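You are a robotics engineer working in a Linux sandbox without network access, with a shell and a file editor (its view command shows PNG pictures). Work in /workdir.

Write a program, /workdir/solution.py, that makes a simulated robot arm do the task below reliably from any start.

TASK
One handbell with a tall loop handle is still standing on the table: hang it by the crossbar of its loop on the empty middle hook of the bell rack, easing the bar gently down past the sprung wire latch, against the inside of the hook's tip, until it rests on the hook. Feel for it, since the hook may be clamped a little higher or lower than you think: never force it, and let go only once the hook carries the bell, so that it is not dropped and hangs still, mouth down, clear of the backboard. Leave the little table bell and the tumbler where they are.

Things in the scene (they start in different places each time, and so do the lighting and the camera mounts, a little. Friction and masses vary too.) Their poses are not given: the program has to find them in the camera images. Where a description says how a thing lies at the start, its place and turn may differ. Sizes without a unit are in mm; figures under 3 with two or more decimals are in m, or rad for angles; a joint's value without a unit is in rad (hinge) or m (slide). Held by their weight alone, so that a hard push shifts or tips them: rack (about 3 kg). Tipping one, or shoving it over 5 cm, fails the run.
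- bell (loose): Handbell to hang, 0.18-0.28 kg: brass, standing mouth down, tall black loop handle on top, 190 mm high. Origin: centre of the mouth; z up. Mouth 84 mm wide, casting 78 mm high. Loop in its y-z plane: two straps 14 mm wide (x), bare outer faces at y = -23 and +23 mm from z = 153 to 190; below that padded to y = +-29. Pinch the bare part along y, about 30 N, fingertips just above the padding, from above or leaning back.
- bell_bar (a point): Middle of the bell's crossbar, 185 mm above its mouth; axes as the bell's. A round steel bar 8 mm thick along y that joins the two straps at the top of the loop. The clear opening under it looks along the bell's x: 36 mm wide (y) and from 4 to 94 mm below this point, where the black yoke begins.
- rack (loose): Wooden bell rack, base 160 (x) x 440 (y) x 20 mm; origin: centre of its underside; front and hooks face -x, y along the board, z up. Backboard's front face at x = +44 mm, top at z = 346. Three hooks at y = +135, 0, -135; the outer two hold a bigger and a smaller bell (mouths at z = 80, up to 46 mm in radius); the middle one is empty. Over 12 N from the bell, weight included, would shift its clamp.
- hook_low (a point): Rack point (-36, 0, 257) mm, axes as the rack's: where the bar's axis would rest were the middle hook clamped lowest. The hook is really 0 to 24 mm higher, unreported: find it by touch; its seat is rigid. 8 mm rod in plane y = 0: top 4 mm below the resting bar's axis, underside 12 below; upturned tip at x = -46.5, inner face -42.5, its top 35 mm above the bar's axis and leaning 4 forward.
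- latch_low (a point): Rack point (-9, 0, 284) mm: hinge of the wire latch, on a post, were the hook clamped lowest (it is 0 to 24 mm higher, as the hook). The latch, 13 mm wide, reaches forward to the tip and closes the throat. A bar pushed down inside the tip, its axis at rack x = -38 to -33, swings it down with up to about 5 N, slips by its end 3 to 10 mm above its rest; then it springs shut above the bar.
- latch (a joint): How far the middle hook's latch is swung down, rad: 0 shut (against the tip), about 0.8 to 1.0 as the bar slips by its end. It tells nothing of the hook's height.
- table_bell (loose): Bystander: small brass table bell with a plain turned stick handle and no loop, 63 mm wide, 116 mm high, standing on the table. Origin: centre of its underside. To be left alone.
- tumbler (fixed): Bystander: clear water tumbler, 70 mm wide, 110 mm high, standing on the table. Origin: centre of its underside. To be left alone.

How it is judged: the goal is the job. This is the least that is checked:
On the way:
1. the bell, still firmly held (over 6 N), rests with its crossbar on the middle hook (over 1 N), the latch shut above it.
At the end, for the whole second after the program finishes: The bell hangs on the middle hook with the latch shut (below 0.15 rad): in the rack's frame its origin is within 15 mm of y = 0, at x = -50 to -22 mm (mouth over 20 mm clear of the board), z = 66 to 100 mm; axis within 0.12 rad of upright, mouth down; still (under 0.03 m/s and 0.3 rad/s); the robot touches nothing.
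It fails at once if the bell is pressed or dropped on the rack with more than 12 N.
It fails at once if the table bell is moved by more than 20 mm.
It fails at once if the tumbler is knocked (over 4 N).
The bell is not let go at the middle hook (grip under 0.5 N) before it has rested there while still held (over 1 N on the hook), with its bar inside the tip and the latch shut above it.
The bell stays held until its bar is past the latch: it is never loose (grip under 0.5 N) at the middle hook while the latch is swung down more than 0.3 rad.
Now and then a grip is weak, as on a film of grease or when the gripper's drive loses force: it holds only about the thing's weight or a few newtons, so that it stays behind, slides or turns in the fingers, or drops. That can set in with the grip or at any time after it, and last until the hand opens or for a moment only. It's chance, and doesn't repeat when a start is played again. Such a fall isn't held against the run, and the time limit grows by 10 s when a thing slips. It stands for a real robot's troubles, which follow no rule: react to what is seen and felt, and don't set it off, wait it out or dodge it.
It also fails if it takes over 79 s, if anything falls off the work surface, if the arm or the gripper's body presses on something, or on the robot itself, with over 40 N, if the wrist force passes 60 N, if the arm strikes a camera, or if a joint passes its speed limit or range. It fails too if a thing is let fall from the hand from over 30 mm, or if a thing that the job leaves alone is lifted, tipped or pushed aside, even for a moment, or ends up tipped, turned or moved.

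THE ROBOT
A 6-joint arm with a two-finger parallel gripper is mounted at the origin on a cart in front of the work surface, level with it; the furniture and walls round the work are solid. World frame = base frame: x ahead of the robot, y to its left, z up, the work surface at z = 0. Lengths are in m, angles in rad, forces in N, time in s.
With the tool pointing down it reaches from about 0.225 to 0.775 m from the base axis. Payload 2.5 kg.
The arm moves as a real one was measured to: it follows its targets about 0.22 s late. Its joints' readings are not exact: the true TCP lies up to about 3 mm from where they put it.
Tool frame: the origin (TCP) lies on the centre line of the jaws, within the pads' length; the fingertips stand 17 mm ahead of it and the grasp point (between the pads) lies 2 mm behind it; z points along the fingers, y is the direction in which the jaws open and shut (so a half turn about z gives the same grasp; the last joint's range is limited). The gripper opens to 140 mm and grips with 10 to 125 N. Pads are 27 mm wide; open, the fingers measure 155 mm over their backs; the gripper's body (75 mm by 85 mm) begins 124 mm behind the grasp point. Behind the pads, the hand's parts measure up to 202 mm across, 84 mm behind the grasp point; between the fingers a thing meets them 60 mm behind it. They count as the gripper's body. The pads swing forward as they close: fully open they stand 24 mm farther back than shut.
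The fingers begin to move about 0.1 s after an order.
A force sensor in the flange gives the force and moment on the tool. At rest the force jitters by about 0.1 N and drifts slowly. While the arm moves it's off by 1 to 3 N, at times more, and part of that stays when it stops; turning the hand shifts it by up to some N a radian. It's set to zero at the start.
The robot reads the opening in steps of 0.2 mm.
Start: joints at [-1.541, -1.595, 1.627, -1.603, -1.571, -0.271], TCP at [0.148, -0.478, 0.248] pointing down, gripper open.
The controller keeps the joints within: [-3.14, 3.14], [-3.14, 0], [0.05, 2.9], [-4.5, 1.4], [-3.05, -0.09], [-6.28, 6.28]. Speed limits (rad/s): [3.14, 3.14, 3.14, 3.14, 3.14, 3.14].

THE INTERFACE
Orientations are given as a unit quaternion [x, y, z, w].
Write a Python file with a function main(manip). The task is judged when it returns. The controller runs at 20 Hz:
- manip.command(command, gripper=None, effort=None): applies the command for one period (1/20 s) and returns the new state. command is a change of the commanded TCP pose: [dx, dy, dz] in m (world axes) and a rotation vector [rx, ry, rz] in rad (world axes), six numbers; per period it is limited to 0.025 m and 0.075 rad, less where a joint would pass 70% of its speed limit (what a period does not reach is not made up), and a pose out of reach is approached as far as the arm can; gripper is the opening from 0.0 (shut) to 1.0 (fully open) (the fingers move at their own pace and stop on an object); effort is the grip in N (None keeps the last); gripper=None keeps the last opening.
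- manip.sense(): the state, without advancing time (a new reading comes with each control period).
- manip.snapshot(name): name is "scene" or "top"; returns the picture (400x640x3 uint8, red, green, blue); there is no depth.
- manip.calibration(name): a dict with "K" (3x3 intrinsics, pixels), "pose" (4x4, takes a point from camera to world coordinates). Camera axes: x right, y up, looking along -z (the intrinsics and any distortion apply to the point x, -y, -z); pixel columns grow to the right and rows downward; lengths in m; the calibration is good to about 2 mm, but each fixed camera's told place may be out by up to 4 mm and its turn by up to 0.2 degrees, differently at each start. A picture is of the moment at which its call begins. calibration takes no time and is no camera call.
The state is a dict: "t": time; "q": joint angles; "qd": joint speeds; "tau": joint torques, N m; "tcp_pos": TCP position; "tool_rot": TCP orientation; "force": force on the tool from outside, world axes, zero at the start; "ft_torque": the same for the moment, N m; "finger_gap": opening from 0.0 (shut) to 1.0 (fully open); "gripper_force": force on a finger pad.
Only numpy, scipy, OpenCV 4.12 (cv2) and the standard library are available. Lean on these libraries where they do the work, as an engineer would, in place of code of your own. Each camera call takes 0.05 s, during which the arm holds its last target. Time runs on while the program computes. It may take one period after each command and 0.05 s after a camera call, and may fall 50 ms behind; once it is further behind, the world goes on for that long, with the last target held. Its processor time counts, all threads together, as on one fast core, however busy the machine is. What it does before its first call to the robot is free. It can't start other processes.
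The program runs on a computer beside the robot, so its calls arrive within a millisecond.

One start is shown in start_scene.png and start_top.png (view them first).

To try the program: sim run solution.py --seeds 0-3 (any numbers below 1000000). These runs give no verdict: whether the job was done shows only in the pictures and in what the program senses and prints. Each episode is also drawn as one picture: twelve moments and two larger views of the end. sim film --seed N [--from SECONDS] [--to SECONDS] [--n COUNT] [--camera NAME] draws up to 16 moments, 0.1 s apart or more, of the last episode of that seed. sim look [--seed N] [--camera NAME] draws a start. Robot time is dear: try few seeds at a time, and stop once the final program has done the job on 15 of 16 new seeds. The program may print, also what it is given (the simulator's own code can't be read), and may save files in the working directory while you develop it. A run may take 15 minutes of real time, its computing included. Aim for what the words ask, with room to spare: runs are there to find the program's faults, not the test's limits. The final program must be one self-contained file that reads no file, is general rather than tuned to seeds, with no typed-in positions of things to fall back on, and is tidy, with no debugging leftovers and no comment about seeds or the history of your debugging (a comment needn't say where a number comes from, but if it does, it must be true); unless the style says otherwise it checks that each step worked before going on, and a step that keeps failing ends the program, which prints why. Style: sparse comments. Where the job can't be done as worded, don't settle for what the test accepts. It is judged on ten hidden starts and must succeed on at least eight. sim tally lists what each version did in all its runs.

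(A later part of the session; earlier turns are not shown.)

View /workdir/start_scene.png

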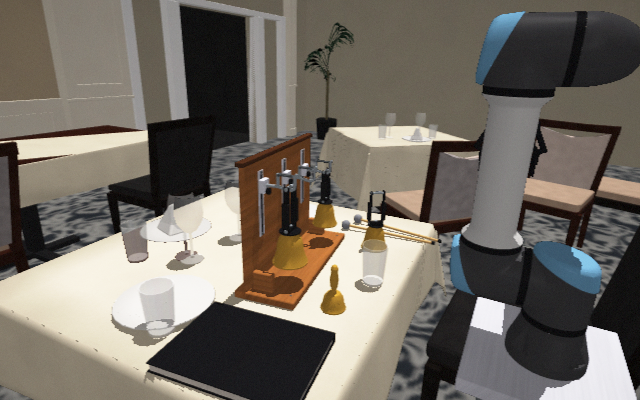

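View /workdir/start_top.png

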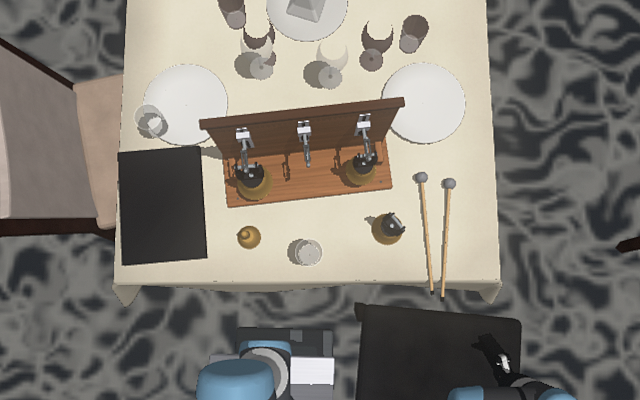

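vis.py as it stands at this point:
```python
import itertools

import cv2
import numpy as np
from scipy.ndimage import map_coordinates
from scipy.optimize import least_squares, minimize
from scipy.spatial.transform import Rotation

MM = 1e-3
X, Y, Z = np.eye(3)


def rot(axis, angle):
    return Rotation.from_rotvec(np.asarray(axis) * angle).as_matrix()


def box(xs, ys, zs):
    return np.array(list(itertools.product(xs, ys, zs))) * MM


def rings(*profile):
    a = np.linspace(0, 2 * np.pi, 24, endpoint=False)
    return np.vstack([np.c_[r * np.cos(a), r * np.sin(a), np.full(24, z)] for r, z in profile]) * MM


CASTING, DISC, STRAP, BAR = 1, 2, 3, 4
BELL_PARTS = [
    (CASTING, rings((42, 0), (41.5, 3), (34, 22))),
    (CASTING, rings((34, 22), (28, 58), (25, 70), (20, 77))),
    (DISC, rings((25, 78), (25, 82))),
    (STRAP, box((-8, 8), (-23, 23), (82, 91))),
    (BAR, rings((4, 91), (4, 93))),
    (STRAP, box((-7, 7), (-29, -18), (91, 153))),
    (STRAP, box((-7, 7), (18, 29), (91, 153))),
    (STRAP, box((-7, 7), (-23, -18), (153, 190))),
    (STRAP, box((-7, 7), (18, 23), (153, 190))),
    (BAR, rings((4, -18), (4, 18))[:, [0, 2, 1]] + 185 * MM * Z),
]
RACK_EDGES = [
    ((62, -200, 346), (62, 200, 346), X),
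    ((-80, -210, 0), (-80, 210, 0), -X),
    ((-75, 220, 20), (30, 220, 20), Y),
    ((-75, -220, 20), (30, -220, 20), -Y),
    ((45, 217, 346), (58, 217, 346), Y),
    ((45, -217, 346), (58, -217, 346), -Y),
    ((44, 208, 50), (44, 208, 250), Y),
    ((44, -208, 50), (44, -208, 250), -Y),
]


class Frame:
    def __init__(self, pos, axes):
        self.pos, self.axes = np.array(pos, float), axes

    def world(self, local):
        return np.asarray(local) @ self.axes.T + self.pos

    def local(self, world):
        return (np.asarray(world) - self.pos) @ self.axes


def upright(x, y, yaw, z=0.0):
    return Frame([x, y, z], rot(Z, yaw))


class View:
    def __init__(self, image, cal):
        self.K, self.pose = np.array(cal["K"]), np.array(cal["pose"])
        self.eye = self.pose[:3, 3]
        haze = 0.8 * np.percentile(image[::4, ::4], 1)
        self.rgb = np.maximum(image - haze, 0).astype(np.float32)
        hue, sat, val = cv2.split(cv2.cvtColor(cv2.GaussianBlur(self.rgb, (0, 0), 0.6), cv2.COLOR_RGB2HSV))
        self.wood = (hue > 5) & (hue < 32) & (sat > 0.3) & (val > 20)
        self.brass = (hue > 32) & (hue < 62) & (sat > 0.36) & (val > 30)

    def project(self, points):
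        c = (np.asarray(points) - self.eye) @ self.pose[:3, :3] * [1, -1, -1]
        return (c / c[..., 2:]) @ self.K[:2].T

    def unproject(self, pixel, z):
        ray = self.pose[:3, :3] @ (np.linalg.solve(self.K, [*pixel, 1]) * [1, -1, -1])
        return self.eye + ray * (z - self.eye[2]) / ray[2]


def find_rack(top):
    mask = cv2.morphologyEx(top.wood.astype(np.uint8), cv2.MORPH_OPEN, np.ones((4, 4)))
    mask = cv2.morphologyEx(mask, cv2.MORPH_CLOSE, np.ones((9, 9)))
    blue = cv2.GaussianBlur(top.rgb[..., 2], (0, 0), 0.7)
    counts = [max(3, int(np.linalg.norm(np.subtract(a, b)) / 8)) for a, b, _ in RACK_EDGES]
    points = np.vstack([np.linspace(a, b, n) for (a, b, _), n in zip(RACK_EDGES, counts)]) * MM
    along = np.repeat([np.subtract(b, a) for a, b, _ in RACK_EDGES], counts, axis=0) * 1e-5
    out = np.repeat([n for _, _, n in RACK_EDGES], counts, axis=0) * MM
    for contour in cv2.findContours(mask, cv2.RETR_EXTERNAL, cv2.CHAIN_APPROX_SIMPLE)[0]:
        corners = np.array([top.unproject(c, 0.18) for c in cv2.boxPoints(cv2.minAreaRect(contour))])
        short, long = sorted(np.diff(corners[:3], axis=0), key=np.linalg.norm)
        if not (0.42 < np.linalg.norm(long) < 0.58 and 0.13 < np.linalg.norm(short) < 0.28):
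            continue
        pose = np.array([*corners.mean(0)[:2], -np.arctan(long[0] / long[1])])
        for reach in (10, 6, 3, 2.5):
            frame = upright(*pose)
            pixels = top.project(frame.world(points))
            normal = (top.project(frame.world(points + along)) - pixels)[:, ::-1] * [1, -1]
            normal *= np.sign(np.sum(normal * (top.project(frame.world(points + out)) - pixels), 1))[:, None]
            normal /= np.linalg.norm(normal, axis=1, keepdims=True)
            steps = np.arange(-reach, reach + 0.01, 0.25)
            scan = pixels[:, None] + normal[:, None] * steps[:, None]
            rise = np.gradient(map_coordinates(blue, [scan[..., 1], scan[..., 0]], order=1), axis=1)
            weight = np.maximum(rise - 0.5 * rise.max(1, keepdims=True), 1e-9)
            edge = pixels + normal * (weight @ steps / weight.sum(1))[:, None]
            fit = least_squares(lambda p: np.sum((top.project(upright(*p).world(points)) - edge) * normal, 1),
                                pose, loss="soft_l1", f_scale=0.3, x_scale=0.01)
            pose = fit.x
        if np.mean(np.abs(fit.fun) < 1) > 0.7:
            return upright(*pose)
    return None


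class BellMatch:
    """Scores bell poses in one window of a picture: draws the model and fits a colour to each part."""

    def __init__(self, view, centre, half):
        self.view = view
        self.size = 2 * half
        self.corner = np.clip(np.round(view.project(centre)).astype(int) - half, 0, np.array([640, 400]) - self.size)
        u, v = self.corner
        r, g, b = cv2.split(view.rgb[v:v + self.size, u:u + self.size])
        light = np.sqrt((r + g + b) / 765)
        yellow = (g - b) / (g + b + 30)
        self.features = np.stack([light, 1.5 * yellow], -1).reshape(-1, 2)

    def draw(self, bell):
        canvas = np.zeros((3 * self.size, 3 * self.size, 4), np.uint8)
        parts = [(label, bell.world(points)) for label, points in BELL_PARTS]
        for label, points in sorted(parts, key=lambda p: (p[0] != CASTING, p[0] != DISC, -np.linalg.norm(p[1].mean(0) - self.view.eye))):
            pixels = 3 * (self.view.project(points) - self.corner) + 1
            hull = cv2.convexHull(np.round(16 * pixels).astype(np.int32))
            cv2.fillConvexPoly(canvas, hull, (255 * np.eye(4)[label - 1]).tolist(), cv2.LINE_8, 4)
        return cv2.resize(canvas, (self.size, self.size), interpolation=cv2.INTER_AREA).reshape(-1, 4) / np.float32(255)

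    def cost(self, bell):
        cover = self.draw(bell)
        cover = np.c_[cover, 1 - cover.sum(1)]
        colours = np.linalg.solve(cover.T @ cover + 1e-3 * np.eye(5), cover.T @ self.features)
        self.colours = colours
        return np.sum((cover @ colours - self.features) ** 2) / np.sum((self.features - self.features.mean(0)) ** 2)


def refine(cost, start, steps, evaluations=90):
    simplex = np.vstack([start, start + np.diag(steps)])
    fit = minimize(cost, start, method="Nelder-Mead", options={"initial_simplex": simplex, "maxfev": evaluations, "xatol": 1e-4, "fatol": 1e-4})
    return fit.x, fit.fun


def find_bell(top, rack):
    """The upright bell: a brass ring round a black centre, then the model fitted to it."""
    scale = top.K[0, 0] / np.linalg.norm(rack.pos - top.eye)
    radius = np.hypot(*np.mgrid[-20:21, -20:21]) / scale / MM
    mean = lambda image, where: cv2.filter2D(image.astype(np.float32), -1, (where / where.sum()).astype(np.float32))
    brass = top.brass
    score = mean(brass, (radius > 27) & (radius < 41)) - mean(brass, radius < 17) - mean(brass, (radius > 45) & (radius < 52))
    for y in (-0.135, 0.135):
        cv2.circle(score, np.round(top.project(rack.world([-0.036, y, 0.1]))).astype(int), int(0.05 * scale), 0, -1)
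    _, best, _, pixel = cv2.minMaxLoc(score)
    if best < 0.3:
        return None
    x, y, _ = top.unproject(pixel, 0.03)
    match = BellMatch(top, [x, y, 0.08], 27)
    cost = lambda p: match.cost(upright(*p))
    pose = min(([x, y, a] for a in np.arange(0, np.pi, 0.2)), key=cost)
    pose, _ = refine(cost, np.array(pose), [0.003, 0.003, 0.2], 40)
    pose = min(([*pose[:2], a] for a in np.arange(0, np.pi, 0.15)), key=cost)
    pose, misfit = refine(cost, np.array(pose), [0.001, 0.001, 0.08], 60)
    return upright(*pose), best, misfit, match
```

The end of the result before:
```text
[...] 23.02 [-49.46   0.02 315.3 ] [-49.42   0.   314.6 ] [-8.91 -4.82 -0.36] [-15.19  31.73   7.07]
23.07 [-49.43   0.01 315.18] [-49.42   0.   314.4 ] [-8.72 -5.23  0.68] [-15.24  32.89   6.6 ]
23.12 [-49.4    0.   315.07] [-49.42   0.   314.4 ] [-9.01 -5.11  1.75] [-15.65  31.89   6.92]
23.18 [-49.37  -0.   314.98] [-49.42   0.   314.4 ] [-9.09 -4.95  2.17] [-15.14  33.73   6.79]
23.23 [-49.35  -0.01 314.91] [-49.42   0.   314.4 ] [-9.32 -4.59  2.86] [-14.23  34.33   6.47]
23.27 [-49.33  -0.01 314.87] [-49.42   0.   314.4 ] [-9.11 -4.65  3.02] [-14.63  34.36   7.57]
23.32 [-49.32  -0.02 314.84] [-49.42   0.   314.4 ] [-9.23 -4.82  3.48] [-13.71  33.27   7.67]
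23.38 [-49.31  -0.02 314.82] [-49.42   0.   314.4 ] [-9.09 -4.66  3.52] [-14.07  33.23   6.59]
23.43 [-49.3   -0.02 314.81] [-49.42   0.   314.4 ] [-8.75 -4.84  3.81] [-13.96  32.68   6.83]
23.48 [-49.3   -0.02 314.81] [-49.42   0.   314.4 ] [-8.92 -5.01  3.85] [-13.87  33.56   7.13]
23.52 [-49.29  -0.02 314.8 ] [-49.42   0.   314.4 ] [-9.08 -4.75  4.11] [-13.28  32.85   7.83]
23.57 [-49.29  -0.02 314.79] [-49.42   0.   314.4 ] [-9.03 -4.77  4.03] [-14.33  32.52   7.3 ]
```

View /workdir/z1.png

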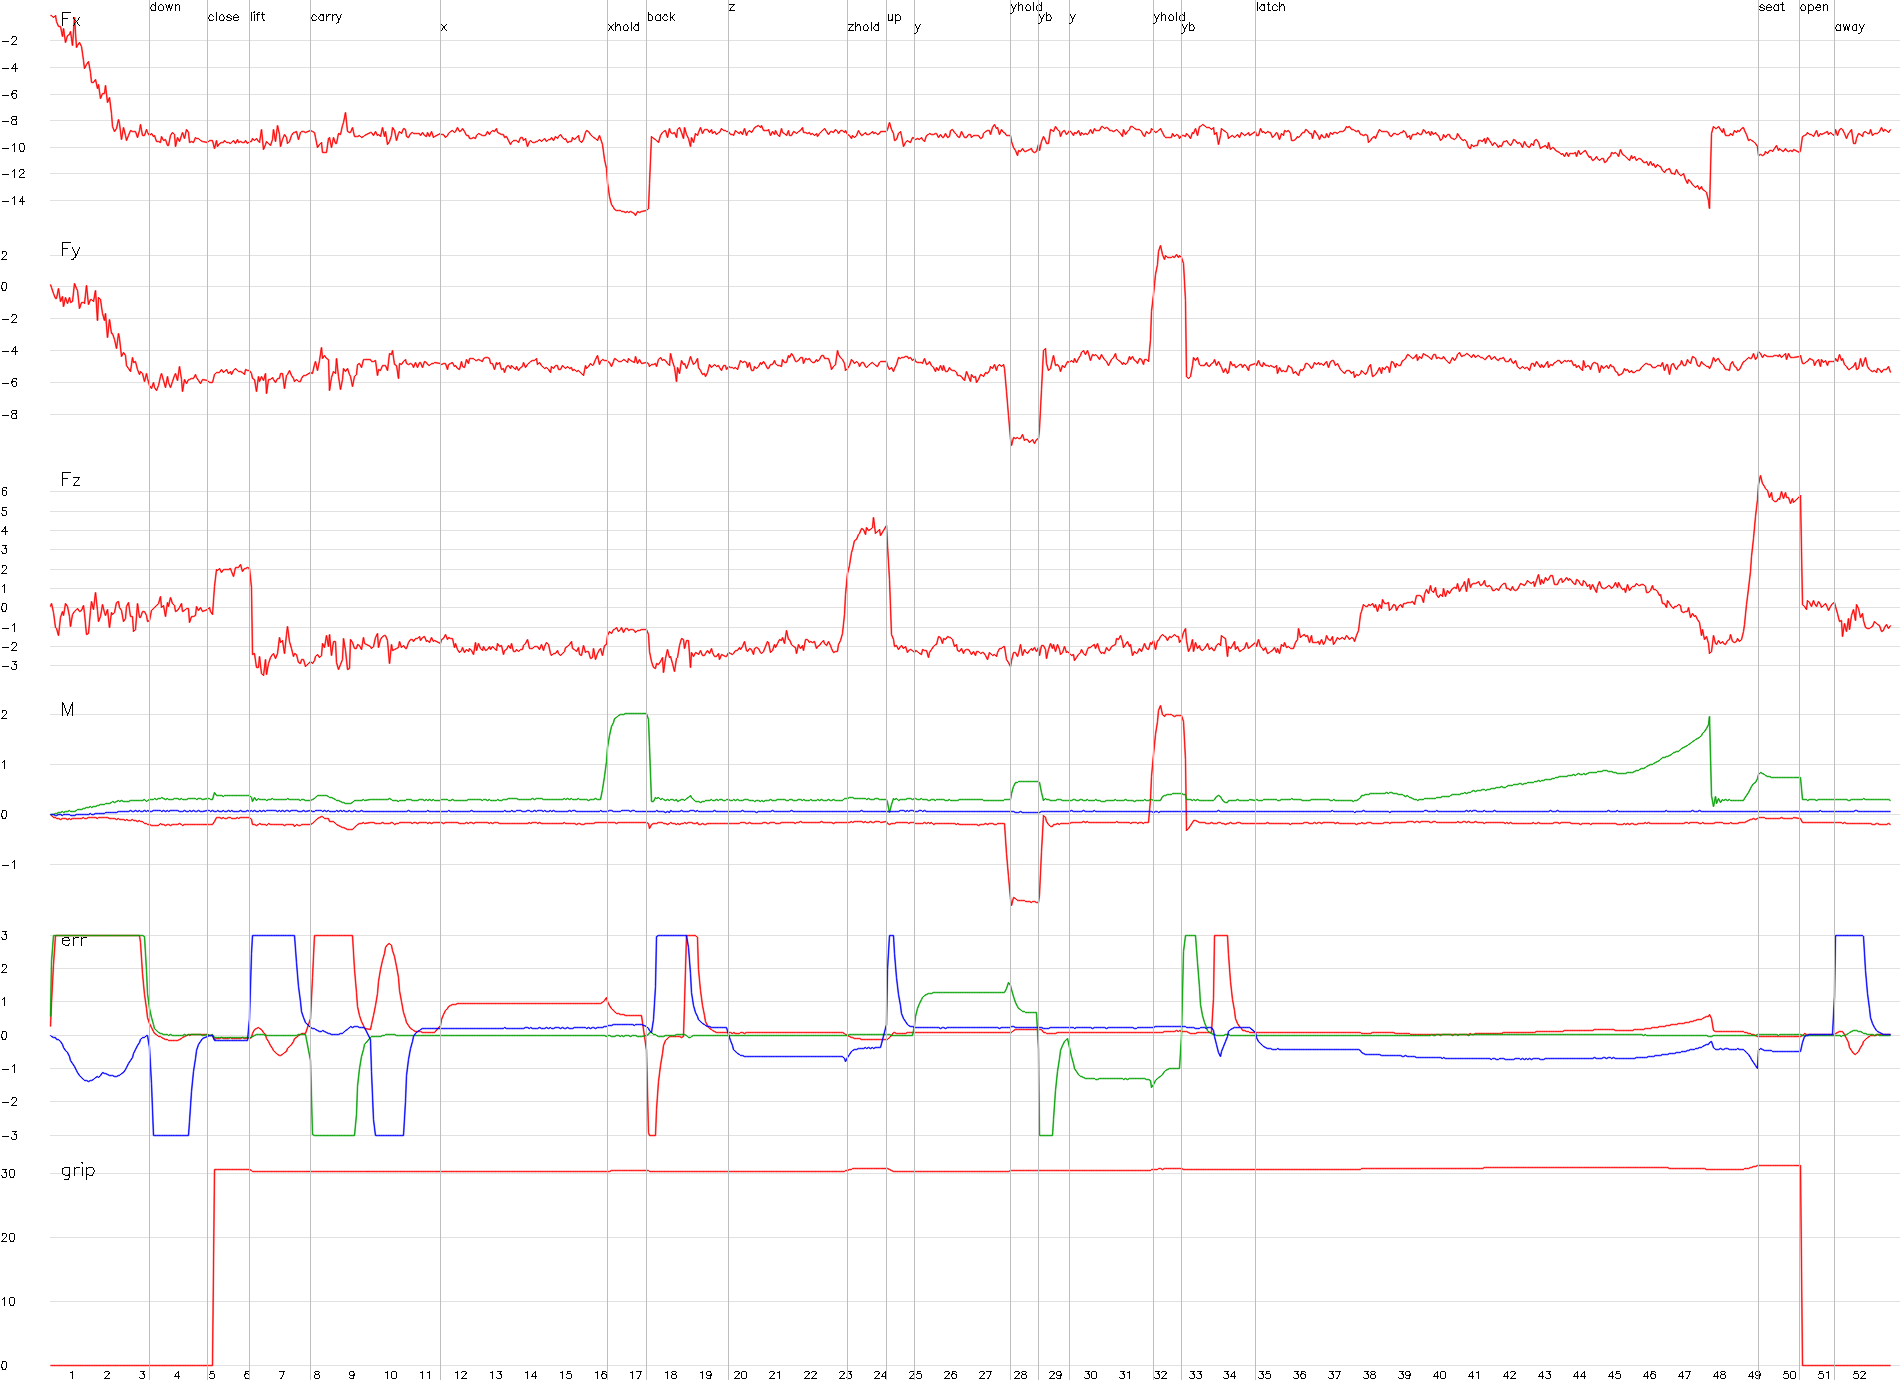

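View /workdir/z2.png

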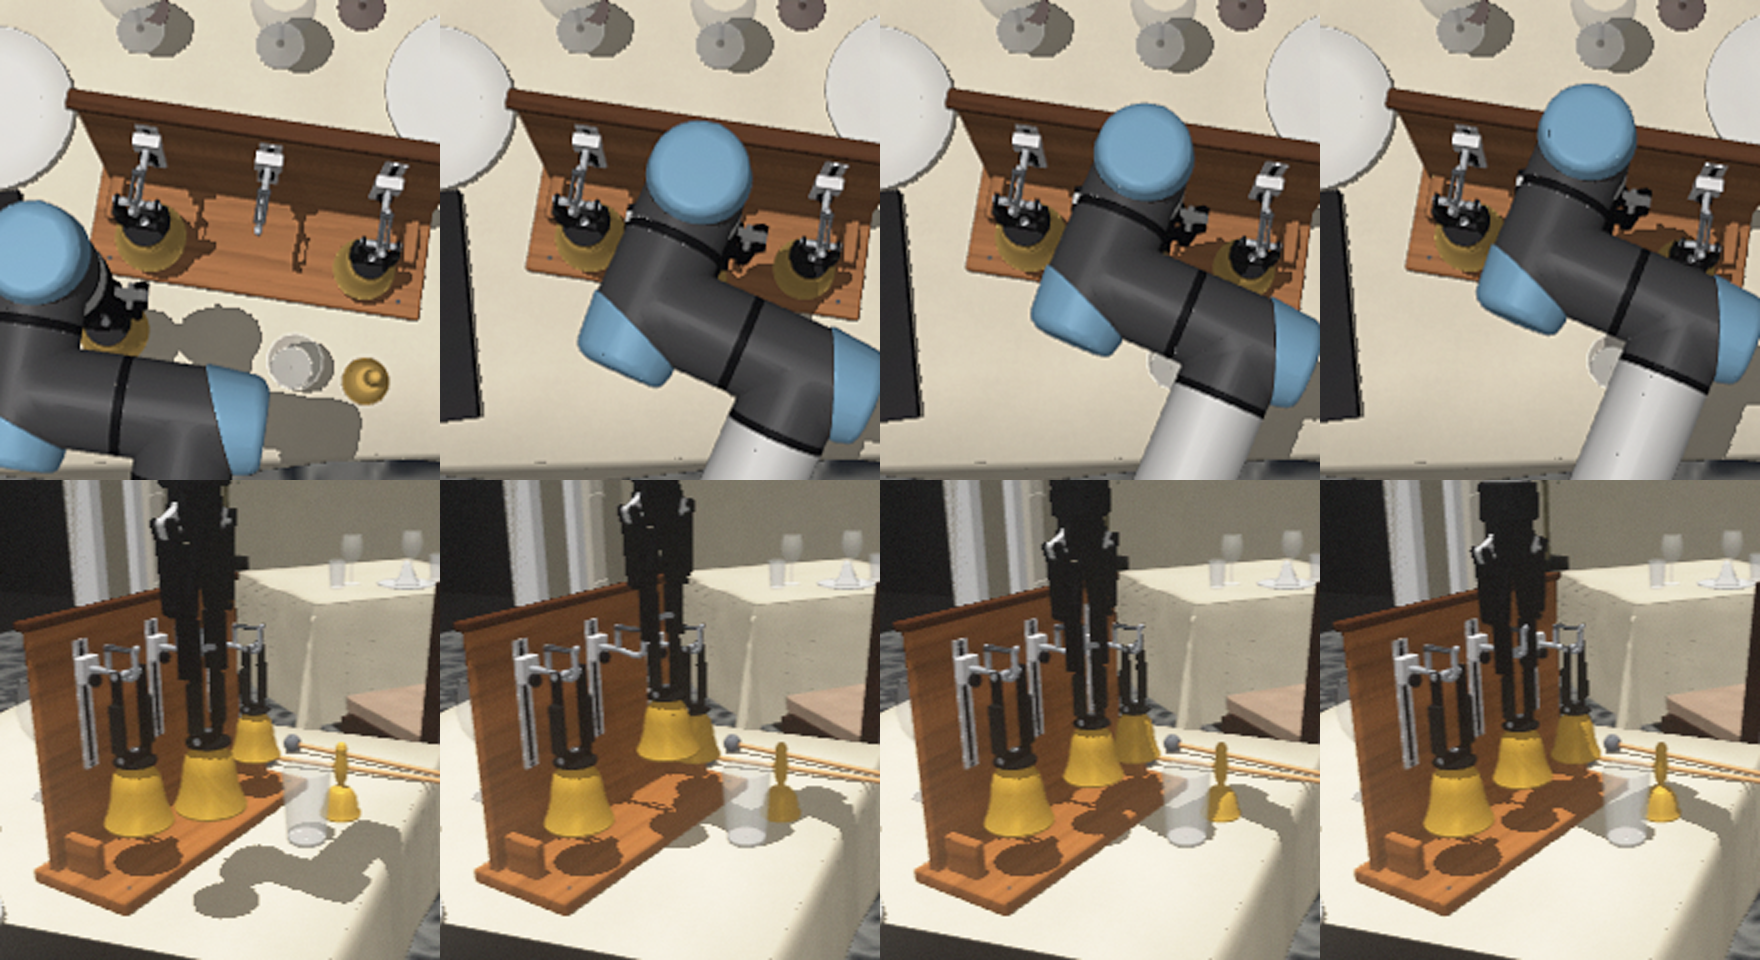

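```bash
cd /workdir; cat > solution.py <<'E'
"""Hang the handbell on the rack's middle hook: cameras for the rough places, touch for the hook."""
import itertools
from collections import deque

import cv2
import numpy as np
from scipy.ndimage import map_coordinates
from scipy.optimize import least_squares, minimize
from scipy.spatial.transform import Rotation

MM = 1e-3
DT = 0.05
X, Y, Z = np.eye(3)
ATTEMPTS = 4
LAST_START = 70.0  # s; no new attempt after this

# Hand (mm, N)
STROKE, OPENING, GRIP = 140, 80, 30
LEVER = 0.30  # m, force sensor to crossbar
STIFFNESS = 7.0  # N/mm, contact force per measured TCP travel
CREEP = 6.0  # mm/s

# Bell (mm)
BAR_HEIGHT, LOOP_WIDTH, PADDING_TOP = 185, 46, 153

# Places of the bar's axis in the rack's frame, hook clamped lowest (mm)
SEAT_X, SEAT_Z, HOOK_RANGE = -36.0, 257.0, 24.0
TIP_X, TIP_Z = -50.5, SEAT_Z + 39
LANE_X = -37.3
FRONT_X, TOUCH_Z, OVER_Z = -72.0, 283.0, 327.0
FACE_HEIGHTS, FACE_X = (0, 24, 26, 28, 31), (-54.5, -54.5, -56.7, -57.9, -58.5)  # against the tip's outside
BASE_TOP = 20
TILT = 0.15  # rad; swings the mouth toward the board, clear of things standing before the rack


class StepFailed(Exception):
    pass


class Bumped(StepFailed):
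    pass


def rot(axis, angle):
    return Rotation.from_rotvec(axis * angle).as_matrix()


def box(xs, ys, zs):
    return np.array(list(itertools.product(xs, ys, zs))) * MM


def rings(*profile):
    a = np.linspace(0, 2 * np.pi, 24, endpoint=False)
    return np.vstack([np.c_[r * np.cos(a), r * np.sin(a), np.full(24, z)] for r, z in profile]) * MM


class Frame:
    def __init__(self, pos, axes):
        self.pos, self.axes = np.array(pos, float), axes

    def world(self, local):
        return np.asarray(local) @ self.axes.T + self.pos

    def local(self, world):
        return (np.asarray(world) - self.pos) @ self.axes

    def child(self, pos, axes=np.eye(3)):
        return Frame(self.world(pos), self.axes @ axes)


def upright(x, y, yaw, z=0.0):
    return Frame([x, y, z], rot(Z, yaw))


# ---------------------------------------------------------------- vision

CASTING, DISC, STRAP, STEEL = range(4)
BELL_PARTS = [
    (CASTING, rings((42, 0), (41.5, 3), (34, 22))),
    (CASTING, rings((34, 22), (28, 58), (25, 70), (20, 77))),
    (DISC, rings((25, 78), (25, 82))),
    (STRAP, box((-8, 8), (-23, 23), (82, 91))),
    (STEEL, rings((4, 91), (4, 93))),
    (STRAP, box((-7, 7), (-29, -18), (91, 153))),
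    (STRAP, box((-7, 7), (18, 29), (91, 153))),
    (STRAP, box((-7, 7), (-23, -18), (153, 190))),
    (STRAP, box((-7, 7), (18, 23), (153, 190))),
    (STEEL, rings((4, -18), (4, 18))[:, [0, 2, 1]] + BAR_HEIGHT * MM * Z),
]
# The rack's outline from above: start, end, outward direction
RACK_EDGES = [
    ((62, -200, 346), (62, 200, 346), X),
    ((-80, -210, 0), (-80, 210, 0), -X),
    ((-75, 220, 20), (30, 220, 20), Y),
    ((-75, -220, 20), (30, -220, 20), -Y),
    ((45, 217, 346), (58, 217, 346), Y),
    ((45, -217, 346), (58, -217, 346), -Y),
    ((44, 208, 50), (44, 208, 250), Y),
    ((44, -208, 50), (44, -208, 250), -Y),
]


class View:
    def __init__(self, image, calibration):
        self.K, self.pose = np.array(calibration["K"]), np.array(calibration["pose"])
        self.eye = self.pose[:3, 3]
        haze = 0.8 * np.percentile(image[::4, ::4], 1)
        self.rgb = np.maximum(image.astype(np.float32) - np.float32(haze), 0)
        hue, sat, val = cv2.split(cv2.cvtColor(cv2.GaussianBlur(self.rgb, (0, 0), 0.6), cv2.COLOR_RGB2HSV))
        self.wood = (hue > 5) & (hue < 32) & (sat > 0.3) & (val > 20)
        self.brass = (hue > 32) & (hue < 62) & (sat > 0.36) & (val > 30)
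        self.bright_brass = self.brass & (sat > 0.5) & (val > 55)

    def project(self, points):
        c = (np.asarray(points) - self.eye) @ self.pose[:3, :3] * [1, -1, -1]
        return (c / c[..., 2:]) @ self.K[:2].T

    def unproject(self, pixel, z):
        ray = self.pose[:3, :3] @ (np.linalg.solve(self.K, [*pixel, 1]) * [1, -1, -1])
        return self.eye + ray * (z - self.eye[2]) / ray[2]

    def draw_bell(self, bell, corner, size):
        """Share of each pixel of a square window that each of the bell's four materials covers."""
        canvas = np.zeros((3 * size, 3 * size, 4), np.uint8)
        parts = [(label, bell.world(points)) for label, points in BELL_PARTS]
        parts.sort(key=lambda part: (min(part[0], STRAP), -np.linalg.norm(part[1].mean(0) - self.eye)))
        for label, points in parts:
            pixels = 3 * (self.project(points) - corner) + 1
            hull = cv2.convexHull(np.round(16 * pixels).astype(np.int32))
            cv2.fillConvexPoly(canvas, hull, (255 * np.eye(4)[label]).tolist(), cv2.LINE_8, 4)
        return cv2.resize(canvas, (size, size), interpolation=cv2.INTER_AREA) / np.float32(255)

    def window(self, centre, size):
        corner = np.clip(np.round(self.project(centre)).astype(int) - size // 2, 0, np.array([640, 400]) - size)
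        return corner, np.s_[corner[1]:corner[1] + size, corner[0]:corner[0] + size]


def find_rack(top):
    mask = cv2.morphologyEx(top.wood.astype(np.uint8), cv2.MORPH_OPEN, np.ones((4, 4)))
    mask = cv2.morphologyEx(mask, cv2.MORPH_CLOSE, np.ones((9, 9)))
    for contour in cv2.findContours(mask, cv2.RETR_EXTERNAL, cv2.CHAIN_APPROX_SIMPLE)[0]:
        corners = np.array([top.unproject(c, 0.18) for c in cv2.boxPoints(cv2.minAreaRect(contour))])
        short, long = sorted(np.diff(corners[:3], axis=0), key=np.linalg.norm)
        if 0.42 < np.linalg.norm(long) < 0.58 and 0.13 < np.linalg.norm(short) < 0.28:
            long *= np.sign(long[1])
            pose, inliers = fit_rack(top, [*corners.mean(0)[:2], np.arctan2(-long[0], long[1])])
            if inliers > 0.7:
                return upright(*pose)
    raise StepFailed("the rack is not to be seen")


def fit_rack(top, pose):
    blue = cv2.GaussianBlur(top.rgb[..., 2], (0, 0), 0.7)
    counts = [max(3, int(np.linalg.norm(np.subtract(a, b)) / 8)) for a, b, _ in RACK_EDGES]
    points = np.vstack([np.linspace(a, b, n) for (a, b, _), n in zip(RACK_EDGES, counts)]) * MM
    along = np.repeat([np.subtract(b, a) for a, b, _ in RACK_EDGES], counts, axis=0) * 1e-5
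    out = np.repeat([n for _, _, n in RACK_EDGES], counts, axis=0) * MM

    def seen(p, offset=0.0):
        return top.project(upright(*p).world(points + offset))

    for reach in (10, 6, 3, 2.5):
        pixels = seen(pose)
        normal = (seen(pose, along) - pixels)[:, ::-1] * [1, -1]
        normal *= np.sign(np.sum(normal * (seen(pose, out) - pixels), 1))[:, None]
        normal /= np.linalg.norm(normal, axis=1, keepdims=True)
        steps = np.arange(-reach, reach + 0.01, 0.25)
        scan = pixels[:, None] + normal[:, None] * steps[:, None]
        rise = np.gradient(map_coordinates(blue, [scan[..., 1], scan[..., 0]], order=1), axis=1)
        weight = np.maximum(rise - 0.5 * rise.max(1, keepdims=True), 1e-9)
        edge = pixels + normal * (weight @ steps / weight.sum(1))[:, None]
        fit = least_squares(lambda p: np.sum((seen(p) - edge) * normal, 1), pose,
                            loss="soft_l1", f_scale=0.3, x_scale=0.01)
        pose = fit.x
    return pose, np.mean(np.abs(fit.fun) < 1)


def find_ring(top, rack):
    """Pixel of the brass ring with a black centre that is not one of the two hung bells."""
    scale = top.K[0, 0] / np.linalg.norm(rack.pos - top.eye)
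    radius = np.hypot(*np.mgrid[-21:22, -21:22]) / scale / MM
    kernel = np.zeros(radius.shape, np.float32)
    for low, high, sign in ((27, 41, 1), (0, 17, -1), (45, 52, -1)):
        zone = (radius >= low) & (radius < high)
        kernel[zone] = sign / zone.sum()
    score = cv2.filter2D(top.brass.astype(np.float32), -1, kernel)
    for y in (-0.135, 0.135):
        hung = top.project(rack.world([SEAT_X * MM, y, 0.1]))
        cv2.circle(score, np.round(hung).astype(int), int(0.05 * scale), 0, -1)
    _, best, _, pixel = cv2.minMaxLoc(score)
    if best < 0.35:
        raise StepFailed("no upright bell is to be seen")
    return pixel


def fit_bell(top, pixel, z):
    """Fit the drawn model, with a free colour for each material, to the bell whose mouth is at height z."""
    size = 54
    x, y, _ = top.unproject(pixel, z + 0.03)
    corner, window = top.window([x, y, z + 0.08], size)
    r, g, b = cv2.split(top.rgb[window])
    seen = np.stack([np.sqrt((r + g + b) / 765), 1.5 * (g - b) / (g + b + 30)], -1).reshape(-1, 2)
    seen -= seen.mean(0)

    def misfit(pose):
        cover = top.draw_bell(upright(*pose, z), corner, size).reshape(-1, 4)
        cover = np.c_[cover, 1 - cover.sum(1)]
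        colours = np.linalg.solve(cover.T @ cover + 1e-3 * np.eye(5), cover.T @ seen)
        return np.sum((cover @ colours - seen) ** 2) / np.sum(seen ** 2)

    pose = [x, y]
    for steps in ([0.003, 0.003, 0.2], [0.001, 0.001, 0.08]):
        pose = np.array(min(([*pose[:2], yaw] for yaw in np.arange(0, np.pi, 0.15)), key=misfit))
        simplex = np.vstack([pose, pose + np.diag(steps)])
        pose = minimize(misfit, pose, method="Nelder-Mead", options={"initial_simplex": simplex, "maxfev": 60}).x
    return upright(*pose, z)


def seen_height(scene, other_brass, bell):
    """How far (mm) above the expected pose the casting is seen from the side; None if it is not there."""
    size, margin = 90, np.array([8, 25])
    corner, window = scene.window(bell.world(0.04 * Z), size + 2 * margin[1])
    corner = corner + margin[1]
    casting = np.ascontiguousarray(scene.draw_bell(bell, corner, size)[..., CASTING])
    evidence = np.where(scene.bright_brass, 1.0 - other_brass, -1.0).astype(np.float32)[window]
    side = margin[1] - margin[0]
    _, best, _, shift = cv2.minMaxLoc(cv2.matchTemplate(evidence[:, side:-side], casting, cv2.TM_CCORR))
    if best < 0.1 * casting.sum():
        return None
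    pixels_per_mm = scene.project(bell.pos + MM * Z)[1] - scene.project(bell.pos)[1]
    return (shift[1] - margin[1]) / pixels_per_mm


# ---------------------------------------------------------------- arm

class Arm:
    def __init__(self, manip):
        self.manip = manip
        self.state = manip.sense()
        self.target = self.actual()
        self.wrenches = deque([np.zeros(4)] * 20, maxlen=20)
        self.watch = None

    def actual(self):
        return Frame(self.state["tcp_pos"], Rotation.from_quat(self.state["tool_rot"]).as_matrix())

    def gap(self):
        return self.state["finger_gap"] * STROKE

    def view(self, name):
        return View(self.manip.snapshot(name), self.manip.calibration(name))

    def step(self, shift=np.zeros(3), turn=np.zeros(3), **hand):
        self.state = self.manip.command([*shift, *turn], **hand)
        self.target = Frame(self.target.pos + shift, Rotation.from_rotvec(turn).as_matrix() @ self.target.axes)
        # Across the tool, the moment gives the force at the fingers with far less noise than the force reading.
        axes = self.actual().axes
        force, moment = self.state["force"] @ axes, self.state["ft_torque"] @ axes
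        self.wrenches.append(np.r_[axes @ [moment[1] / LEVER, -moment[0] / LEVER, force[2]], moment[2]])
        if self.watch:
            self.watch()

    def wait(self, seconds):
        for _ in range(round(seconds / DT)):
            self.step()

    def wrench(self, count=1, age=0):
        """Mean of recent readings: force in world axes, and the twist about the tool's axis."""
        return np.mean(list(self.wrenches)[::-1][age:age + count], axis=0)

    def jump(self):
        return (self.wrench() - self.wrench(5, age=6))[:3]

    def set_hand(self, opening):
        self.step(gripper=opening / STROKE, effort=GRIP)

    def move(self, goal, speed=0.25, accel=0.8, guard=None):
        shift = goal.pos - self.target.pos
        turn = Rotation.from_matrix(goal.axes @ self.target.axes.T).as_rotvec()
        length, angle = np.linalg.norm(shift), np.linalg.norm(turn)
        duration = max(1.57 * length / speed, np.sqrt(5 * length / accel), 1.3 * angle, np.sqrt(1.5 * angle), 0.1)
        for share in np.diff(0.5 - 0.5 * np.cos(np.linspace(0, np.pi, int(duration / DT) + 2))):
            self.step(shift * share, turn * share)
            if guard and np.linalg.norm(self.jump()) > guard:
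                self.jump_to(self.actual().pos - 3 * MM * shift / max(length, MM))
                self.wait(0.5)
                raise Bumped("bumped into something")

    def jump_to(self, pos):
        while (length := np.linalg.norm(pos - self.target.pos)) > 1e-6:
            self.step((pos - self.target.pos) * min(1, 0.02 / length))

    def settle(self):
        """Wait for the arm to catch up, and make up for any motion the controller has clipped."""
        goal = self.target
        self.wait(0.3)
        while np.abs(self.state["qd"]).max() > 0.02:
            self.step()
        if np.linalg.norm(self.actual().pos - goal.pos) > 3 * MM:
            self.target = self.actual()
            self.move(goal)
            self.wait(0.6)
            if np.linalg.norm(self.actual().pos - goal.pos) > 3 * MM:
                self.target = self.actual()
                raise StepFailed("the arm cannot reach its goal")

    def touch(self, direction, reach):
        """Creep to a light contact and back off. Returns the TCP's pose at contact and the wrench, or None."""
        start = self.target.pos
        while (self.target.pos - start) @ direction < reach * MM:
            self.step(direction * CREEP * MM * DT)
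            if -self.jump() @ direction > 1.5:
                self.step(-direction * 0.9 * MM)
                self.wait(0.5)
                loaded, pressed = self.wrench(6), self.actual()
                self.step(-direction * 2.5 * MM)
                self.wait(0.6)
                wrench = loaded - self.wrench(6)
                force = -wrench[:3] @ direction
                if force > 1.0:
                    return Frame(pressed.pos - direction * force / STIFFNESS * MM, pressed.axes), wrench
        return None


# ---------------------------------------------------------------- job

def grasp_in_bell(lean, flip):
    """Hand's pose in the bell's frame: pads on the bare straps, lowest corner just above the padding."""
    height = PADDING_TOP + 4 + 17 * np.cos(lean) + 11 * abs(np.sin(lean))
    return Frame(height * MM * Z, rot(Y, -lean) @ rot(X, np.pi) @ rot(Z, np.pi * flip))


def rack_clearance(hand, rack):
    """Distance from the open hand to the rack's board, hooks and hung bells."""
    parts = [box((38,), range(-210, 211, 20), range(20, 347, 20))]
    for y in (-135, 0, 135):
        parts += [box((-52,), (y,), range(245, 317, 10)), box(range(-50, 44, 10), (y,), (245, 280, 310))]
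        if y:
            parts += [box((-43,), (y - 29, y, y + 29), range(160, 285, 15)),
                      rings((46, 80), (33, 130), (28, 165)) + np.array([SEAT_X, y, 0]) * MM]
    points = hand.local(rack.world(np.vstack(parts))) / MM
    points[:, :2] = np.abs(points[:, :2])
    blocks = [((0, 40, -60), (14, 58, 17)), ((0, 0, -126), (20, 86, -60)), ((0, 0, -400), (43, 66, -126))]
    return min(np.linalg.norm(points - np.clip(points, low, high), axis=1).min() for low, high in blocks)


class Job:
    def __init__(self, manip):
        self.arm = Arm(manip)
        self.home = self.arm.actual()
        self.other_brass = None
        self.rack = self.bell = self.grasp = self.hook = None
        self.trail = []
        self.in_hook = False
        self.weak_for = 0.0

    def hand_at(self, x, y, z, tilt=0.0):
        """Hand's pose that puts the bar at this place (mm) in the hook's frame."""
        bar = self.hook.child(np.array([x, y, z]) * MM, rot(Y, -tilt))
        return bar.child(self.grasp.pos - BAR_HEIGHT * MM * Z, self.grasp.axes)

    def held_bell(self, hand):
        axes = hand.axes @ self.grasp.axes.T
        return Frame(hand.pos - axes @ self.grasp.pos, axes)

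    def bar(self, hand=None):
        return self.hook.local(self.held_bell(hand or self.arm.actual()).world(BAR_HEIGHT * MM * Z)) / MM

    def holding(self):
        return abs(self.arm.gap() - LOOP_WIDTH) < 5

    def watch_grip(self):
        if not self.holding():
            raise StepFailed("the bell slipped out of the fingers")
        self.weak_for = self.weak_for + DT if self.arm.state["gripper_force"] < 0.4 * GRIP else 0.0
        if self.weak_for > 0.2 and not self.in_hook:
            raise StepFailed("the grip went weak")

    def look(self):
        top, scene = self.arm.view("top"), self.arm.view("scene")
        self.rack = self.hook = find_rack(top)
        pixel = find_ring(top, self.rack)
        x, y, _ = self.rack.local(top.unproject(pixel, 0.05)) / MM
        on_base = x > -82 and abs(y) < 220
        self.bell = fit_bell(top, pixel, on_base * BASE_TOP * MM)
        if self.other_brass is None:
            corner, window = scene.window(self.bell.world(0.04 * Z), 100)
            self.other_brass = cv2.dilate(scene.bright_brass.astype(np.uint8), np.ones((3, 3)))
            self.other_brass[window] &= cv2.dilate(scene.draw_bell(self.bell, corner, 100)[..., CASTING], np.ones((7, 7))) == 0
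        self.in_hook = False
        if on_base and abs(y) < 25:
            hung = self.rack.child(np.array([SEAT_X, 0, 100]) * MM)
            rise = seen_height(scene, self.other_brass, hung)
            if rise is not None and rise > -42:
                self.in_hook = True
                self.bell = fit_bell(top, pixel, (100 + rise) * MM)
        if self.bell.axes[:, 0] @ self.rack.axes[:, 0] < 0:
            self.bell = self.bell.child(np.zeros(3), rot(Z, np.pi))

    def pick(self):
        arm = self.arm
        flip = self.bell.axes[:, 0] @ arm.target.axes[:, 0] < -0.5

        def merit(lean):
            grasp = grasp_in_bell(lean, flip)
            return min(rack_clearance(self.bell.child(grasp.pos, grasp.axes), self.rack), 12) - 5 * abs(lean)

        self.grasp = grasp_in_bell(max((0, 0.4, 0.6, 0.8, 1.0), key=merit), flip)
        hand = self.bell.child(self.grasp.pos, self.grasp.axes)
        above = hand.child(-0.065 * Z)
        arm.set_hand(OPENING)
        if self.rack.local(hand.pos)[0] > -0.13:
            arm.move(Frame(above.pos - 0.11 * self.rack.axes[:, 0] + 0.02 * Z, above.axes), speed=0.45)
        arm.move(above, speed=0.45)
        arm.settle()
        arm.move(hand, speed=0.09, guard=8)
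        arm.settle()
        self.close_hand()
        self.trail = [hand]

    def close_hand(self):
        self.arm.set_hand(0)
        for _ in range(24):
            self.arm.step()
            if self.arm.state["gripper_force"] > 0.7 * GRIP:
                break
        self.arm.wait(0.2)
        if not self.holding() or self.arm.state["gripper_force"] < 0.4 * GRIP:
            raise StepFailed(f"no firm grip on the bare straps (gap {self.arm.gap():.0f} mm)")
        self.weak_for = 0.0
        self.arm.watch = self.watch_grip

    def go(self, hand, speed=0.25):
        self.arm.move(hand, speed, guard=6)
        self.trail.append(hand)

    def check_seat_in_hand(self):
        rise = seen_height(self.arm.view("scene"), self.other_brass, self.held_bell(self.arm.actual()))
        if rise is not None and rise < -14:
            raise StepFailed(f"the bell slid {-rise:.0f} mm in the fingers")

    def carry(self):
        start = self.arm.target
        x, y, z = self.bar(start)
        if x > -100:
            self.go(Frame(start.pos + 0.02 * Z, start.axes))
            self.go(self.hand_at(min(x, FRONT_X), y, z + 20, TILT))
            self.go(self.hand_at(FRONT_X, 0, z + 20, TILT))
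        else:
            self.go(Frame(start.pos + (OVER_Z - z) * MM * Z, start.axes))
            self.arm.wait(0.3)
            self.check_seat_in_hand()
            self.go(self.hand_at(-90, 0, OVER_Z, TILT))
        self.go(self.hand_at(FRONT_X, 0, TOUCH_Z, TILT), speed=0.08)
        self.arm.settle()
        self.check_seat_in_hand()

    def shift_hook(self, shift):
        self.hook = self.hook.child(shift * MM)

    def touch_face(self):
        """Touch the outside of the tip with the bar: its place gives x, the twist on the hand gives y."""
        for _ in range(3):
            self.arm.wait(0.2)
            contact = self.arm.touch(self.hook.axes[:, 0], 36)
            if contact is None:
                raise StepFailed("the hook's tip was not felt")
            hand, wrench = contact
            x, y, z = self.bar(hand)
            aside = -wrench[3] / (wrench[:3] @ hand.axes[:, 0]) * (hand.axes[:, 1] @ self.hook.axes[:, 1]) / MM
            self.shift_hook(np.array([x - FACE_X[0], y + np.clip(aside, -15, 15), 0]))
            if abs(aside) < 10:
                return z
            self.arm.move(self.hand_at(-66, -aside, z, TILT))
            self.arm.move(self.hand_at(-62, 0, z, TILT))
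            self.arm.settle()
        raise StepFailed("the bar could not be centred on the tip")

    def touch_top(self):
        """Pass the bar over the tip and touch its top; returns the bar's height there."""
        for z in OVER_Z + np.array([0, 12, 24]):
            self.arm.move(self.hand_at(-64, 0, self.bar(self.arm.target)[2], TILT))
            self.arm.move(self.hand_at(-63, 0, z), speed=0.1, guard=6)
            self.arm.settle()
            try:
                self.arm.move(self.hand_at(TIP_X + 0.5, 0, z), speed=0.016, guard=2.5)
            except Bumped:
                continue
            self.arm.wait(0.3)
            contact = self.arm.touch(-Z, z - TIP_Z + 8)
            if contact:
                return self.bar(contact[0])[2]
            break
        raise StepFailed("the top of the hook's tip was not felt")

    def find_hook(self):
        face_z = self.touch_face()
        rise = self.touch_top() - TIP_Z
        height = face_z - rise - SEAT_Z
        self.shift_hook(np.array([FACE_X[0] - np.interp(height, FACE_HEIGHTS, FACE_X), 0, rise]))
        if height < -2:
            self.arm.move(self.hand_at(-64, 0, TIP_Z + 3))
            self.arm.move(self.hand_at(-62, 0, SEAT_Z + 15, TILT), speed=0.08, guard=6)
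            self.arm.settle()
            self.touch_face()
            self.arm.move(self.hand_at(-64, 0, SEAT_Z + 15, TILT))
            self.arm.move(self.hand_at(-63, 0, TIP_Z + 4), speed=0.1, guard=6)
        self.arm.move(self.hand_at(LANE_X, 0, TIP_Z + 3), speed=0.025, guard=4)
        self.in_hook = True
        self.arm.wait(0.5)

    def ease_down(self):
        """Lower the bar inside the tip until it meets the seat, with the latch no longer pressing on it."""
        arm, forward = self.arm, self.hook.axes[:, 0]
        free = arm.wrench(5)[:3]
        lane = LANE_X
        for _ in range(3):
            while True:
                push, _, lift = (arm.wrench(2)[:3] - free) @ self.hook.axes
                x, _, z = self.bar(arm.target)
                near = z < SEAT_Z + 5
                if lift > (4.0 if near else 6.0) or np.hypot(push, lift) > 8:
                    break
                if z < SEAT_Z - 12:
                    raise StepFailed("the hook's seat was not felt")
                lane += 0.04 * max(push - 1.0, 0)
                speed = CREEP * (0.5 if near else 1.0)
                arm.step((np.clip(lane - x, -0.2, 0.2) * forward - speed * DT * Z) * MM)
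            stop = self.bar()[2]
            arm.step(3 * MM * Z)
            arm.wait(0.6)
            if np.linalg.norm(arm.wrench(4)[:3] - free) < 1.5 and stop < TIP_Z - 8:
                return stop
            lane -= 1.0
        raise StepFailed("the bar does not pass the latch")

    def rest(self):
        """Load the hook with a little more than the bell's weight."""
        arm = self.arm
        free = arm.wrench(4)[:3]
        for _ in range(100):
            push, _, lift = (arm.wrench(2)[:3] - free) @ self.hook.axes
            if lift > 2.5:
                arm.wait(0.5)
                if (arm.wrench(5)[:3] - free)[2] > 2.2:
                    return
            arm.step((0.02 * push * self.hook.axes[:, 0] - 0.1 * Z) * MM)
        raise StepFailed("the hook does not take the bell's weight")

    def open_hand(self):
        self.arm.watch = None
        self.arm.set_hand(OPENING)
        for _ in range(30):
            self.arm.step()
            if self.arm.gap() > OPENING - 4:
                return
        raise StepFailed("the hand does not open")

    def let_go(self):
        arm = self.arm
        if arm.state["gripper_force"] < 0.4 * GRIP:
            self.open_hand()
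            self.close_hand()
            arm.wait(0.5)
        hung = self.held_bell(arm.actual())
        self.open_hand()
        arm.wait(0.3)
        arm.move(arm.target.child(-0.08 * Z), speed=0.1)
        arm.settle()
        rise = seen_height(arm.view("scene"), self.other_brass, hung)
        if rise is None or abs(rise) > 25:
            raise StepFailed("the bell is not seen hanging on the hook")
        self.wait_until_still(hung)

    def wait_until_still(self, bell):
        deadline = min(self.arm.state["t"] + 12, 76)
        while self.arm.state["t"] < deadline:
            pictures = []
            for _ in range(5):
                scene = self.arm.view("scene")
                pictures.append(cv2.GaussianBlur(scene.rgb[scene.window(bell.world(0.03 * Z), 50)[1]][..., 1], (0, 0), 1))
                self.arm.wait(0.1)
            if np.sum(np.ptp(pictures, axis=0) > 8) < 10:
                return
        print("The bell may still be swinging.")

    def put_back(self):
        """Retrace the way to where the bell was picked up, and set it down there."""
        arm = self.arm

        def still_held():
            if not self.holding():
                raise StepFailed("the bell slipped out of the fingers")

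        arm.watch = still_held
        x, y, z = self.bar(arm.target)
        if len(self.trail) > 2 and x > FRONT_X:
            arm.move(self.hand_at(FRONT_X, y, z + 2, TILT), speed=0.05, guard=6)
        place = self.trail[0]
        for hand in self.trail[:0:-1]:
            arm.move(hand, accel=0.4, guard=6)
        rise = seen_height(arm.view("scene"), self.other_brass, self.held_bell(arm.actual())) or 0
        height = min(10 - min(rise, 0), (arm.target.pos - place.pos)[2] / MM)
        arm.move(Frame(place.pos + height * MM * Z, place.axes), speed=0.12, accel=0.4, guard=5)
        arm.settle()
        if arm.touch(-Z, height + 5):
            arm.step(-2 * MM * Z)
            arm.wait(0.3)

    def withdraw(self):
        """Free the hand and clear the cameras' view."""
        arm = self.arm
        if self.trail and self.holding() and not self.in_hook:
            try:
                self.put_back()
            except StepFailed as reason:
                print(f"While setting the bell down: {reason}.")
        self.trail = []
        self.open_hand()
        if np.linalg.norm(arm.target.pos - self.home.pos) > 0.01:
            arm.move(arm.target.child(-0.07 * Z), speed=0.15)
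            x, y, z = self.rack.local(arm.target.pos)
            arm.move(Frame(self.rack.world([min(x, -0.18), y, max(z, 0.27)]), arm.target.axes), speed=0.4)
            arm.move(self.home, speed=0.5, accel=1.2)
        arm.settle()

    def attempt(self):
        self.look()
        self.pick()
        if not self.in_hook:
            self.carry()
            self.find_hook()
        self.ease_down()
        self.rest()
        self.let_go()


def main(manip):
    job = Job(manip)
    for attempt in range(ATTEMPTS):
        try:
            if attempt:
                job.withdraw()
            job.attempt()
            print(f"The bell hangs on the middle hook ({job.arm.state['t']:.1f} s).")
            return
        except StepFailed as reason:
            print(f"Attempt {attempt + 1} failed at {job.arm.state['t']:.1f} s: {reason}.")
            job.arm.watch = None
        if job.arm.state["t"] > LAST_START:
            break
    print("Giving up: the bell is not hung.")
E
cat > dev_tail.py <<'E'

import pickle,time,functools
np.set_printoptions(precision=1,suppress=True,linewidth=170)
LOG=[];PICS=[];TAG=[''];JOB=[]
_step=Arm.step
def step(s,*a,**k):
    try:_step(s,*a,**k)
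    finally:LOG.append(dict(s.state,cmd=s.target.pos,w=s.wrenches[-1],tag=TAG[0]))
Arm.step=step
_view=Arm.view
def view(s,n):
    im,c=s.manip.snapshot(n),s.manip.calibration(n);PICS.append((s.state['t'],TAG[0],n,im,c));return View(im,c)
Arm.view=view
def wrap(name):
    f=getattr(Job,name)
    def g(s,*a,**k):
        TAG[0]=name
        if not JOB:JOB.append(s)
        r=f(s,*a,**k)
        if name in('touch_face','touch_top','ease_down','rest','find_hook'):print(' %.1f'%s.arm.state['t'],name,None if r is None else np.round(r,1),'hook',s.rack.local(s.hook.pos)*1e3,'bar',s.bar())
        if name=='look':print(' bell',s.rack.local(s.bell.pos)*1e3,'yaw %.2f'%Rotation.from_matrix(s.rack.axes.T@s.bell.axes).as_rotvec()[2],'rack',s.rack.pos*1e3,s.in_hook)
        if name=='pick':print(' %.1f'%s.arm.state['t'],'lean %.2f'%np.arccos(-s.grasp.axes[2,2]),'gap %.1f'%s.arm.gap())
        return r
    setattr(Job,name,g)
for n in 'look pick carry touch_face touch_top find_hook ease_down rest let_go wait_until_still put_back withdraw'.split():wrap(n)
_sh=seen_height
def seen_height(*a):
    r=_sh(*a);print('  seen',TAG[0],r if r is None else round(r,1));return r
_main=main
def main(m):
    try:_main(m)
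    finally:
        fn='data/r_%d.pkl'%(time.time()*1000%1e8);print(fn)
        pickle.dump((LOG,PICS,JOB[0].rack.pos,JOB[0].rack.axes),open(fn,'wb'))
E
cat > prof.py <<'E'
def attempt(s):
    s.look();s.pick();s.carry();s.find_hook();s.in_hook=False
    s.arm.move(s.hand_at(-63,0,TIP_Z+3))
    for h in (33,29,26,23,20,15,8,3,0,-3,-6):
        s.arm.move(s.hand_at(-62 if h>22 else -59,0,SEAT_Z+h,TILT));s.arm.wait(.4)
        c=s.arm.touch(s.hook.axes[:,0],14)
        if c:print(h,s.bar(c[0]),c[1][:3]@s.hook.axes,'aside %.1f'%(c[1][3]/(c[1][:3]@c[0].axes[:,0])*1e3))
    s.arm.move(s.hand_at(-66,0,228,TILT));s.arm.move(s.hand_at(-48,0,212));s.arm.settle();print(s.arm.touch(-Z,15)[0].pos)
    s.arm.step(-2*MM*Z);s.arm.wait(.3);s.trail=[];Job.attempt=_att
    raise StepFailed('test: left on base')
_att=Job.attempt;Job.attempt=attempt
E
cat solution.py dev_tail.py prof.py > dev.py; sim run dev.py --seeds 1-1
```

```text
seed 1: ran (45.13 s, 0.42 s of it while the program computed)
  peaks (forces smoothed over 0.04 s; joint_speed as a share of its limit): {'wrist_N': 6.17, 'joint_speed': 0.46}
  printed:
     bell [-166.2  147.8    0. ] yaw -1.36 rack [ 637.6 -100.6    0. ] False
     4.9 lean 0.00 gap 45.3
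    Attempt 1 failed at 5.9 s: bumped into something.
      seen put_back -0.0
     bell [-170.4  147.1    0. ] yaw -1.36 rack [ 637.6 -100.6    0. ] False
     18.2 lean 0.00 gap 45.3
    Attempt 2 failed at 19.1 s: bumped into something.
      seen put_back -0.0
     bell [-171.5  146.9    0. ] yaw -1.36 rack [ 637.6 -100.6    0. ] False
     30.6 lean 0.00 gap 45.3
    Attempt 3 failed at 31.5 s: bumped into something.
      seen put_back -0.0
     bell [-172.9  146.7    0. ] yaw -1.36 rack [ 637.6 -100.6    0. ] False
     42.9 lean 0.00 gap 45.3
    Attempt 4 failed at 43.8 s: bumped into something.
    Giving up: the bell is not hung.
    data/r_23085155.pkl
seed 1 drawn, picture: /workdir/pics/film_18_1.png
1 run
```

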